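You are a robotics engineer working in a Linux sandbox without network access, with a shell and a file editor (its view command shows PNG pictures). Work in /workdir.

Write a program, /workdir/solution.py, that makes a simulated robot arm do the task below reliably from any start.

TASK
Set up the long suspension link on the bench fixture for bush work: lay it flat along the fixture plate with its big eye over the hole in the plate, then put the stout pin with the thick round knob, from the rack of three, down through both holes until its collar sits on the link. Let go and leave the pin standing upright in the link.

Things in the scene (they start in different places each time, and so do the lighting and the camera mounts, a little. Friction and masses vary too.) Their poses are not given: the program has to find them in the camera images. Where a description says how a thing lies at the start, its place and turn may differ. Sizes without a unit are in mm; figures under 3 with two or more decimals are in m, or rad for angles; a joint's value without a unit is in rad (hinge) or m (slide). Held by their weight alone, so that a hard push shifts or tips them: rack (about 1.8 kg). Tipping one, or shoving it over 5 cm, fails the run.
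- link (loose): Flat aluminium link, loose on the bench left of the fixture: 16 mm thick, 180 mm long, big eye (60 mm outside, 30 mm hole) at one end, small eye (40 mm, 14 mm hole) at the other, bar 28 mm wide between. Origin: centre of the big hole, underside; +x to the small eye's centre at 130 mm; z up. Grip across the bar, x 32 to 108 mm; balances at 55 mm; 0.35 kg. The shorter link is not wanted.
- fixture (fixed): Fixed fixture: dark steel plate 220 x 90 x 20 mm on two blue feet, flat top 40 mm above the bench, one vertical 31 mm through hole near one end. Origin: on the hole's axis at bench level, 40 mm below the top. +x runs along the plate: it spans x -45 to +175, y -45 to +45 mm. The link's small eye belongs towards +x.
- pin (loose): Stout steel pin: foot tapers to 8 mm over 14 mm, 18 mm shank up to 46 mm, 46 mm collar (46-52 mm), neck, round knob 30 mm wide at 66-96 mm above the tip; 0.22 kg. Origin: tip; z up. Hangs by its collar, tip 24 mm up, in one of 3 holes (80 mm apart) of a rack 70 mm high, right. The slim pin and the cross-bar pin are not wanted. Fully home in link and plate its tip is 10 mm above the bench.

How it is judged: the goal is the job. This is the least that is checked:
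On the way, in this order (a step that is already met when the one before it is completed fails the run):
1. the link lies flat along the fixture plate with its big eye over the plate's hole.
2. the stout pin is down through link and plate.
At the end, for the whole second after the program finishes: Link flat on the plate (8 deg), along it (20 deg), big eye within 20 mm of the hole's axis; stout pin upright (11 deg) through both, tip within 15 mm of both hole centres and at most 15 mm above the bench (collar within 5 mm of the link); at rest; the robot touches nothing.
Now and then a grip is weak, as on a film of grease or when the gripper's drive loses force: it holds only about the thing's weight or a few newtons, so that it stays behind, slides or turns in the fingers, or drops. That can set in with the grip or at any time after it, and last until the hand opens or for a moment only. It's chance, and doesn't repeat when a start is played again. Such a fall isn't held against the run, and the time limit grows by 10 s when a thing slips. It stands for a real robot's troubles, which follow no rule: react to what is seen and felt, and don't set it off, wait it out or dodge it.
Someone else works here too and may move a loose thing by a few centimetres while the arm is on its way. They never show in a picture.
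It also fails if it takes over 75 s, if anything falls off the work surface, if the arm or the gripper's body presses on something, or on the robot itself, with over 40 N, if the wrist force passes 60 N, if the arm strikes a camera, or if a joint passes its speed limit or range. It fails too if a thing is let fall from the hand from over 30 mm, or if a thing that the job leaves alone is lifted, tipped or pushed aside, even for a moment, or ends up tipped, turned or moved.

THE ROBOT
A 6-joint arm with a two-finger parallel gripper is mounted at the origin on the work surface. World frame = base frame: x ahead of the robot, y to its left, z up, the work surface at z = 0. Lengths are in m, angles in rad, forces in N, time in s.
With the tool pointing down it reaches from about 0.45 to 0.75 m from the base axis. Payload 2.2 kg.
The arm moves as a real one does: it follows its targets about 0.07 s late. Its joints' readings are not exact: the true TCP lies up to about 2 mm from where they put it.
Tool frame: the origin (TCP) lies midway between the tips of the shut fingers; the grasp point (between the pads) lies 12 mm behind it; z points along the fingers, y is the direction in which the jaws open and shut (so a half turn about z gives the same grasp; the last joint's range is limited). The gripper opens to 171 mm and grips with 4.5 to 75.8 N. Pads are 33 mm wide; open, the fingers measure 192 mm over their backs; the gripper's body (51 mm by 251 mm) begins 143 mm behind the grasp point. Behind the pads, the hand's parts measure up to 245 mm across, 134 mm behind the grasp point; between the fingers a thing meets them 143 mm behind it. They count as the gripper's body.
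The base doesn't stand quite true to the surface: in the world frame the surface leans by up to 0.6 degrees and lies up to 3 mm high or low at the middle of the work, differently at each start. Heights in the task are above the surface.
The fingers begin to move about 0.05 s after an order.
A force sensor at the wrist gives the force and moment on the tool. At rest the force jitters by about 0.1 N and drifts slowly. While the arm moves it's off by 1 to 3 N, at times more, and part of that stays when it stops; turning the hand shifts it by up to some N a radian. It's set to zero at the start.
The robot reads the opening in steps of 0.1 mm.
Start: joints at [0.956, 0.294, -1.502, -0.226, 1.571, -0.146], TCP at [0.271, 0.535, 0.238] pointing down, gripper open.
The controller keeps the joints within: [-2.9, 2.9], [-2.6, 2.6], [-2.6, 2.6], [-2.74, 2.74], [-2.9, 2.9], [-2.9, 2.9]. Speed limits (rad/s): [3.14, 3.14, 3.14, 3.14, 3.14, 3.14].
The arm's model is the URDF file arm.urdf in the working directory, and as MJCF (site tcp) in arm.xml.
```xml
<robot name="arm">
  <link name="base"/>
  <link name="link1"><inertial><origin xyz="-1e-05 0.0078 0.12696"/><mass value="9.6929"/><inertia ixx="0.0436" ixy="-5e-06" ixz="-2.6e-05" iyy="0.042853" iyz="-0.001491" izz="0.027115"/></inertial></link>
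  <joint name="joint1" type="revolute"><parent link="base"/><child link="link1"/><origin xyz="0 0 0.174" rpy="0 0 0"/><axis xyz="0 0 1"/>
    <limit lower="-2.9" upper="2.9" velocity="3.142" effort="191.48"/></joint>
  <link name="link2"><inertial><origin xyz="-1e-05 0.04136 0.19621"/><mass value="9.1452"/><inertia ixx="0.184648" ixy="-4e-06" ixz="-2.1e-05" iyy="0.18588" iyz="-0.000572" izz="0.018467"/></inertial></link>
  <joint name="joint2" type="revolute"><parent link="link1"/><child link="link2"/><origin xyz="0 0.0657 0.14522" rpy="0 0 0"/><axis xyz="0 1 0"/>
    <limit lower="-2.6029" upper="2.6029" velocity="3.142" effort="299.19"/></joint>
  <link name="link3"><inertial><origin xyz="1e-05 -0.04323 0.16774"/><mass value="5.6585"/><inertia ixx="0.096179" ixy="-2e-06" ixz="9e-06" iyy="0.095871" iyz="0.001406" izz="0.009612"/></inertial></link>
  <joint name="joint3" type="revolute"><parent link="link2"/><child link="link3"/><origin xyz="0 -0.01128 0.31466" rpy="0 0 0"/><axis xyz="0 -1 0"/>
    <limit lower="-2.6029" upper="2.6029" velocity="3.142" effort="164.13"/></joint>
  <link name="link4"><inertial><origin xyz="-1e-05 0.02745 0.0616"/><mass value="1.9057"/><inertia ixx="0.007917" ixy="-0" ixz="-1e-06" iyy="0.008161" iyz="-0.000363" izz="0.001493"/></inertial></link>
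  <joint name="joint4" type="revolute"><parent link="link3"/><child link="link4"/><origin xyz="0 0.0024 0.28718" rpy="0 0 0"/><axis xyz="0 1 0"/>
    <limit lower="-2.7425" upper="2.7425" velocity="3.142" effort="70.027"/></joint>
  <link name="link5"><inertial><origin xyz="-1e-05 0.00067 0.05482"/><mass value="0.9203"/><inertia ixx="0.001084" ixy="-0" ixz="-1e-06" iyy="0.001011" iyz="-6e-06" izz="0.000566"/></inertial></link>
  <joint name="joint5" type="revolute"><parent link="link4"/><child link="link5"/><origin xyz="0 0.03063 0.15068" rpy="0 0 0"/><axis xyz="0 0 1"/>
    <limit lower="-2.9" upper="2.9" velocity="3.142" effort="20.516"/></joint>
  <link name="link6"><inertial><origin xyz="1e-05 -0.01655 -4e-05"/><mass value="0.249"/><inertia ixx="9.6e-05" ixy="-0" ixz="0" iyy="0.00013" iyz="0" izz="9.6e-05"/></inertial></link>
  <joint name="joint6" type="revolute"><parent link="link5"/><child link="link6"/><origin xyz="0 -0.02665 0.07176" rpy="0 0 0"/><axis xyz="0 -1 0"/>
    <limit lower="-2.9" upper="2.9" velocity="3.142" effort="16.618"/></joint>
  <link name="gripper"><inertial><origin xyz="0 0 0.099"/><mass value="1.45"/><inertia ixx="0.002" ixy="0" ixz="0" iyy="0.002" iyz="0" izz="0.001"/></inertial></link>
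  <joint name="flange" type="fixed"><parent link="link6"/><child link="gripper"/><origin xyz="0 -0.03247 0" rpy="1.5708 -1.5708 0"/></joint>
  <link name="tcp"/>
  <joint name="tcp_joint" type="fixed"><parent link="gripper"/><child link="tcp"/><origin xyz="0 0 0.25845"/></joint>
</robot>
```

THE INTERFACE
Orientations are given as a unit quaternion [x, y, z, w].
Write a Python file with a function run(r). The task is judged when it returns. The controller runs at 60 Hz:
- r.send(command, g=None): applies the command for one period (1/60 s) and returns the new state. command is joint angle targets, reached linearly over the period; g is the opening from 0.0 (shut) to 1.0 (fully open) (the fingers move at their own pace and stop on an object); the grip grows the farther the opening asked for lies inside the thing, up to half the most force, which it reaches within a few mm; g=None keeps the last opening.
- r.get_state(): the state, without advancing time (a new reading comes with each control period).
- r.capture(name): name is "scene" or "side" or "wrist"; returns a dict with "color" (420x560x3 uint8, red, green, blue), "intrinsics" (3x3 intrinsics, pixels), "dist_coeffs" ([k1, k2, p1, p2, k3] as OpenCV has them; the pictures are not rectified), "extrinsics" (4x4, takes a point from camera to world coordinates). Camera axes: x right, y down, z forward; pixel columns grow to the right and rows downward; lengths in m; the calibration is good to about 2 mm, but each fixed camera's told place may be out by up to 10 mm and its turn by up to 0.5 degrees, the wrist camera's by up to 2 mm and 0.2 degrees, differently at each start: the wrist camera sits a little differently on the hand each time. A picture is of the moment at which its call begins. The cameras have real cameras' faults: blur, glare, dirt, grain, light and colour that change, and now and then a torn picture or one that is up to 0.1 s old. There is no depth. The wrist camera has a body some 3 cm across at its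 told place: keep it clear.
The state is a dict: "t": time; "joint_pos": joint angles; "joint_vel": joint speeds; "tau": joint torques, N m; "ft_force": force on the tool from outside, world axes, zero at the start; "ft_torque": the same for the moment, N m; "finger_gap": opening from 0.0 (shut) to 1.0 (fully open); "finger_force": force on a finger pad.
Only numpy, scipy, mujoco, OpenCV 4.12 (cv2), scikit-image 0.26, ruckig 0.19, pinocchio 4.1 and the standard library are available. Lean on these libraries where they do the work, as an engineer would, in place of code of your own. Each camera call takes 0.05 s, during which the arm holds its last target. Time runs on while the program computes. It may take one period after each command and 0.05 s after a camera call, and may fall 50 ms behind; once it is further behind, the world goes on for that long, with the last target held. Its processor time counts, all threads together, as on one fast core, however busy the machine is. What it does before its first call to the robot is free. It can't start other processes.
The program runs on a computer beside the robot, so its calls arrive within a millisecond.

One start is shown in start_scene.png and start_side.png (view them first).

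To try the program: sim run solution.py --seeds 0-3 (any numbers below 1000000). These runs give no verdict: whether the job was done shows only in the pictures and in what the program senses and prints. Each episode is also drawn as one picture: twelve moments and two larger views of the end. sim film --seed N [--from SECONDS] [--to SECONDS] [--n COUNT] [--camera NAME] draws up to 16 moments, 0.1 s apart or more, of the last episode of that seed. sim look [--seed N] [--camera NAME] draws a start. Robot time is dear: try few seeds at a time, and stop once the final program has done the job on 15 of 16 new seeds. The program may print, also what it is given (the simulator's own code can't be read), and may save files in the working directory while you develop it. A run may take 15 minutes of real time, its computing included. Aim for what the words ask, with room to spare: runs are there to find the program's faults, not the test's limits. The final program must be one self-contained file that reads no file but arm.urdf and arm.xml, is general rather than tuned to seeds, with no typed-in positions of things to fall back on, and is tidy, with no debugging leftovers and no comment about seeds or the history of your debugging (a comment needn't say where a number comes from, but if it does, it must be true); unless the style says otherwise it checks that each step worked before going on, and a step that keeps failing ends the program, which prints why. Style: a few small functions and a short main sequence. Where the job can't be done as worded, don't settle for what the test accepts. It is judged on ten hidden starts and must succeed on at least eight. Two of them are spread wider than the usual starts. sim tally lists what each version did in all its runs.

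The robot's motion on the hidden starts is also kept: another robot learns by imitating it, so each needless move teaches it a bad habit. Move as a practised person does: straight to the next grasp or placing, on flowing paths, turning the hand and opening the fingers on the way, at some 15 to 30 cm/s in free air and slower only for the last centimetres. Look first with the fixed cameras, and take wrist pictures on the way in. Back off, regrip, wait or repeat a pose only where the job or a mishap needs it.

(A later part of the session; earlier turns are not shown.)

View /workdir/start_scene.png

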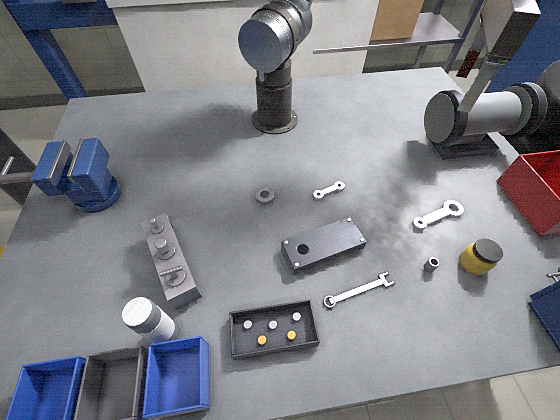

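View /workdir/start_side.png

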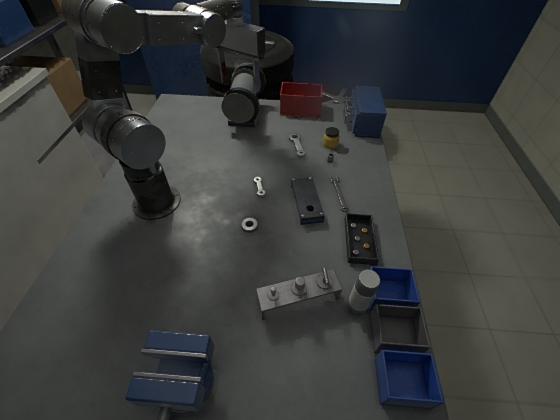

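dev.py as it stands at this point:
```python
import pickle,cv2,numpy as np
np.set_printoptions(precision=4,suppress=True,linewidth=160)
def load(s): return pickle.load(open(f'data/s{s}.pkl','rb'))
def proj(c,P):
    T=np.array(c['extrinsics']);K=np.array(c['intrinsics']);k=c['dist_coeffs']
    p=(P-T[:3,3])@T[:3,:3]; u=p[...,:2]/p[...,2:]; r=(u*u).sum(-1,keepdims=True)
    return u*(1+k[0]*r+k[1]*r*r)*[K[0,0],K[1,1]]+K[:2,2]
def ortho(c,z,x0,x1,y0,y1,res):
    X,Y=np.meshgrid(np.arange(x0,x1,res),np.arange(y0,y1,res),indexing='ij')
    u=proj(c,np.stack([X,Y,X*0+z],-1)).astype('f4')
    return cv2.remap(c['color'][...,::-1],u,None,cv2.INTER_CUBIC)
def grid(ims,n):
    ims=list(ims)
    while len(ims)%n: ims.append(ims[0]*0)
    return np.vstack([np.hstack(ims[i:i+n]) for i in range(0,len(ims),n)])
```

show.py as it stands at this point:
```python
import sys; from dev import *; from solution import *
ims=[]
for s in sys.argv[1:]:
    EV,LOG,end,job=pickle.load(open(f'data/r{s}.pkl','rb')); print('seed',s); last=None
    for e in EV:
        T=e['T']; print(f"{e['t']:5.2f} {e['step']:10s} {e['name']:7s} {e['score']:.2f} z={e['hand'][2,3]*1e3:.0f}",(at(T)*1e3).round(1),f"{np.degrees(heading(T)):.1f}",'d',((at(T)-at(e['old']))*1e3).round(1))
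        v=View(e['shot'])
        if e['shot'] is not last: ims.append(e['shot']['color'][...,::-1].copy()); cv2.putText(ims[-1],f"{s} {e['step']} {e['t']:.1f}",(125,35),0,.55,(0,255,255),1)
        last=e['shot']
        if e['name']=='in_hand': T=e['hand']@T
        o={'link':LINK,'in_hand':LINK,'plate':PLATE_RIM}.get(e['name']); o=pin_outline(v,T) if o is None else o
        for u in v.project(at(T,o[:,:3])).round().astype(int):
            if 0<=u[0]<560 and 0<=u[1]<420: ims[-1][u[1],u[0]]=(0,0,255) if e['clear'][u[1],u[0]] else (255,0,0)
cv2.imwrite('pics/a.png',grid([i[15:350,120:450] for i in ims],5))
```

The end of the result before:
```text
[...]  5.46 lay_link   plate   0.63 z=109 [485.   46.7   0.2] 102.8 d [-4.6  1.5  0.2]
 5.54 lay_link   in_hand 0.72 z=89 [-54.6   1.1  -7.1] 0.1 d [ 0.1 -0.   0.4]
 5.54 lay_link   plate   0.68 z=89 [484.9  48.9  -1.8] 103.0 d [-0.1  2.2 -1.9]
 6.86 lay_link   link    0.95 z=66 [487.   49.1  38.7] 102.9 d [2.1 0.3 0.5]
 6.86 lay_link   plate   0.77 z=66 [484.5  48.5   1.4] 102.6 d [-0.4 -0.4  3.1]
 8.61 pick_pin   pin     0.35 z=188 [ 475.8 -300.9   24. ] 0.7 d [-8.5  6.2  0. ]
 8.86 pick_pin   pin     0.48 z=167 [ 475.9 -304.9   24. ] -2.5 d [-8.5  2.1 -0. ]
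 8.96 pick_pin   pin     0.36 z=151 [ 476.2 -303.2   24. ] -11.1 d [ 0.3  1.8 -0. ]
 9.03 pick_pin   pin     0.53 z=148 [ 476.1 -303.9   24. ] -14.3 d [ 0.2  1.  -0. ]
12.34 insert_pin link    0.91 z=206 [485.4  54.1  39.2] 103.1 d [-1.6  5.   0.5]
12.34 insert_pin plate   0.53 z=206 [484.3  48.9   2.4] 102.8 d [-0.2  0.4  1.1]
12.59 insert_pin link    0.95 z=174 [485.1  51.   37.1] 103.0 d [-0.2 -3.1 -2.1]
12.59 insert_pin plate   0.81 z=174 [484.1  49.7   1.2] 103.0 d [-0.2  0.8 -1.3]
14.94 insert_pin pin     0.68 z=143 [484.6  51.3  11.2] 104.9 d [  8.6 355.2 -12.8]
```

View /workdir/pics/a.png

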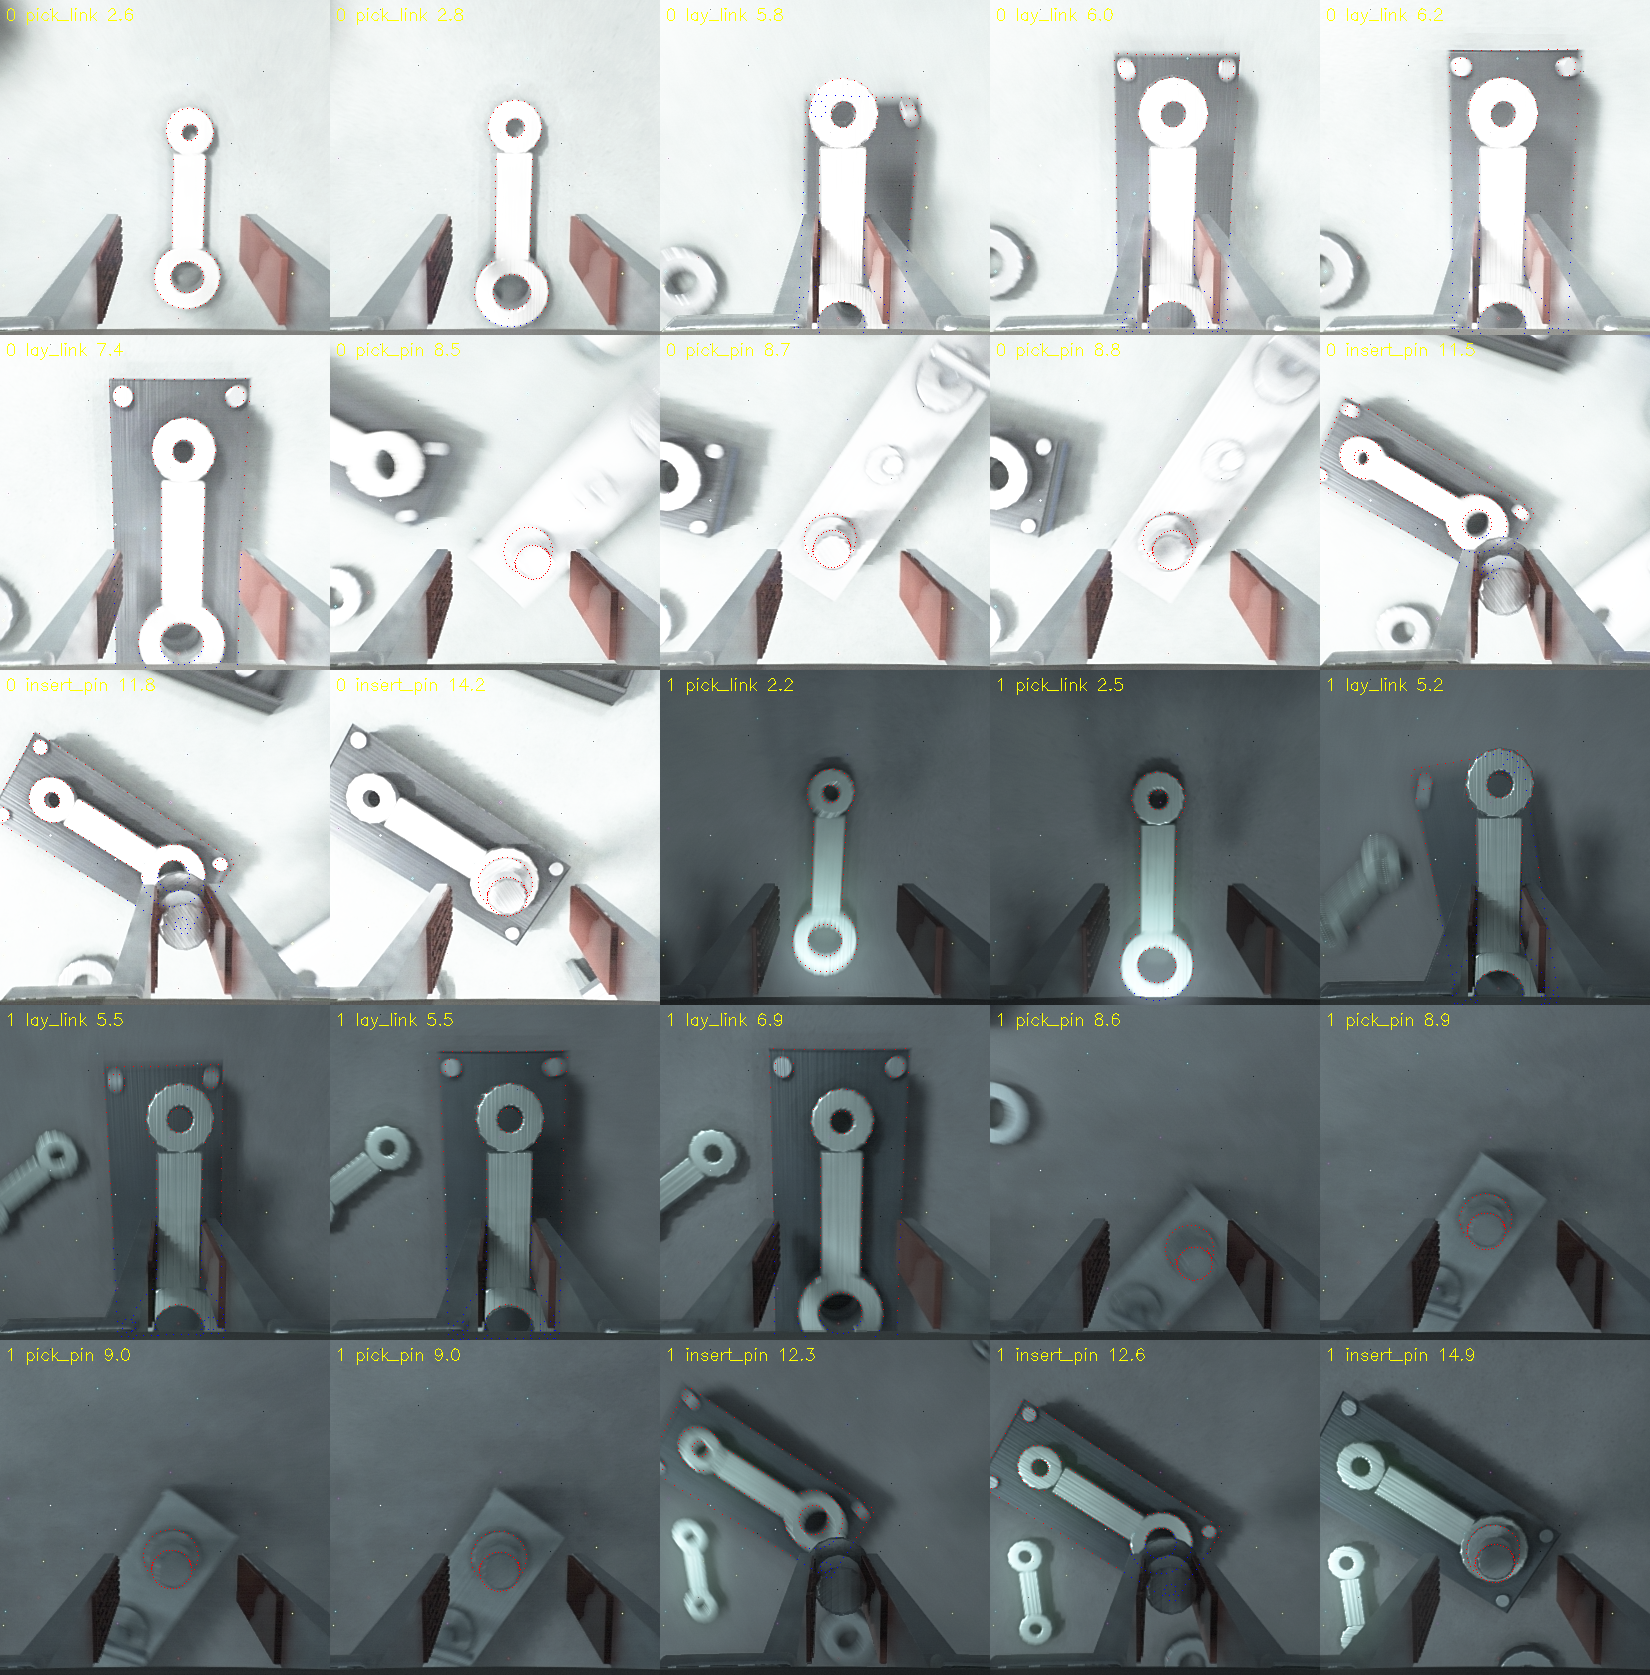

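```bash
cd /workdir; cat > plot.py <<'E'
import sys; from dev import *; import mujoco
m=mujoco.MjModel.from_xml_path('arm.xml');d=mujoco.MjData(m)
def fk(q): d.qpos[:]=q; mujoco.mj_kinematics(m,d); return d.site_xpos[0].copy()
def panel(t,ys,lo,hi,name,gs):
    im=np.full((170,1600,3),255,'u1'); X=lambda t:t/tmax*1600; Y=lambda y:170-(y-lo)/(hi-lo)*170
    for k in range(int(tmax)+1): cv2.line(im,(int(X(k)),0),(int(X(k)),170),(220,)*3); cv2.putText(im,str(k),(int(X(k)),165),0,.4,0)
    for k in np.arange(lo,hi+1e-9,gs): cv2.line(im,(0,int(Y(k))),(1600,int(Y(k))),(220,)*3)
    for y,c in zip(ys,[(0,0,255),(0,160,0),(255,0,0)]): cv2.polylines(im,[np.c_[X(t),Y(y)].astype('i4')],False,c,1,cv2.LINE_AA)
    cv2.putText(im,f'{name} {lo}..{hi}',(5,15),0,.5,0); im[0]=0; return im
ims=[]
for s in sys.argv[1:]:
    EV,LOG,end,job=pickle.load(open(f'data/r{s}.pkl','rb'))
    t=np.array([l[1]['t'] for l in LOG]); tmax=t[-1]; P=np.array([fk(l[1]['joint_pos']) for l in LOG]); C=np.array([fk(l[2]) for l in LOG])
    V=np.array([(fk(l[1]['joint_pos']+1e-3*l[1]['joint_vel'])) for l in LOG]); V=np.linalg.norm(V-P,axis=1)*1e3
    ims+=[panel(t,[V,P[:,2]],0,.4,s+' speed,z',.1),panel(t,(P-C).T*1e3,-6,6,'err mm',2),panel(t,np.array([l[1]['ft_force'] for l in LOG]).T,-10,15,'F',5),panel(t,np.array([[l[1]['finger_gap']*171,l[1]['finger_force']] for l in LOG]).T,0,80,'gap,ff',20)]
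cv2.imwrite('pics/b.png',np.vstack(ims))
E
python3 plot.py 0 1
```

View /workdir/pics/b.png

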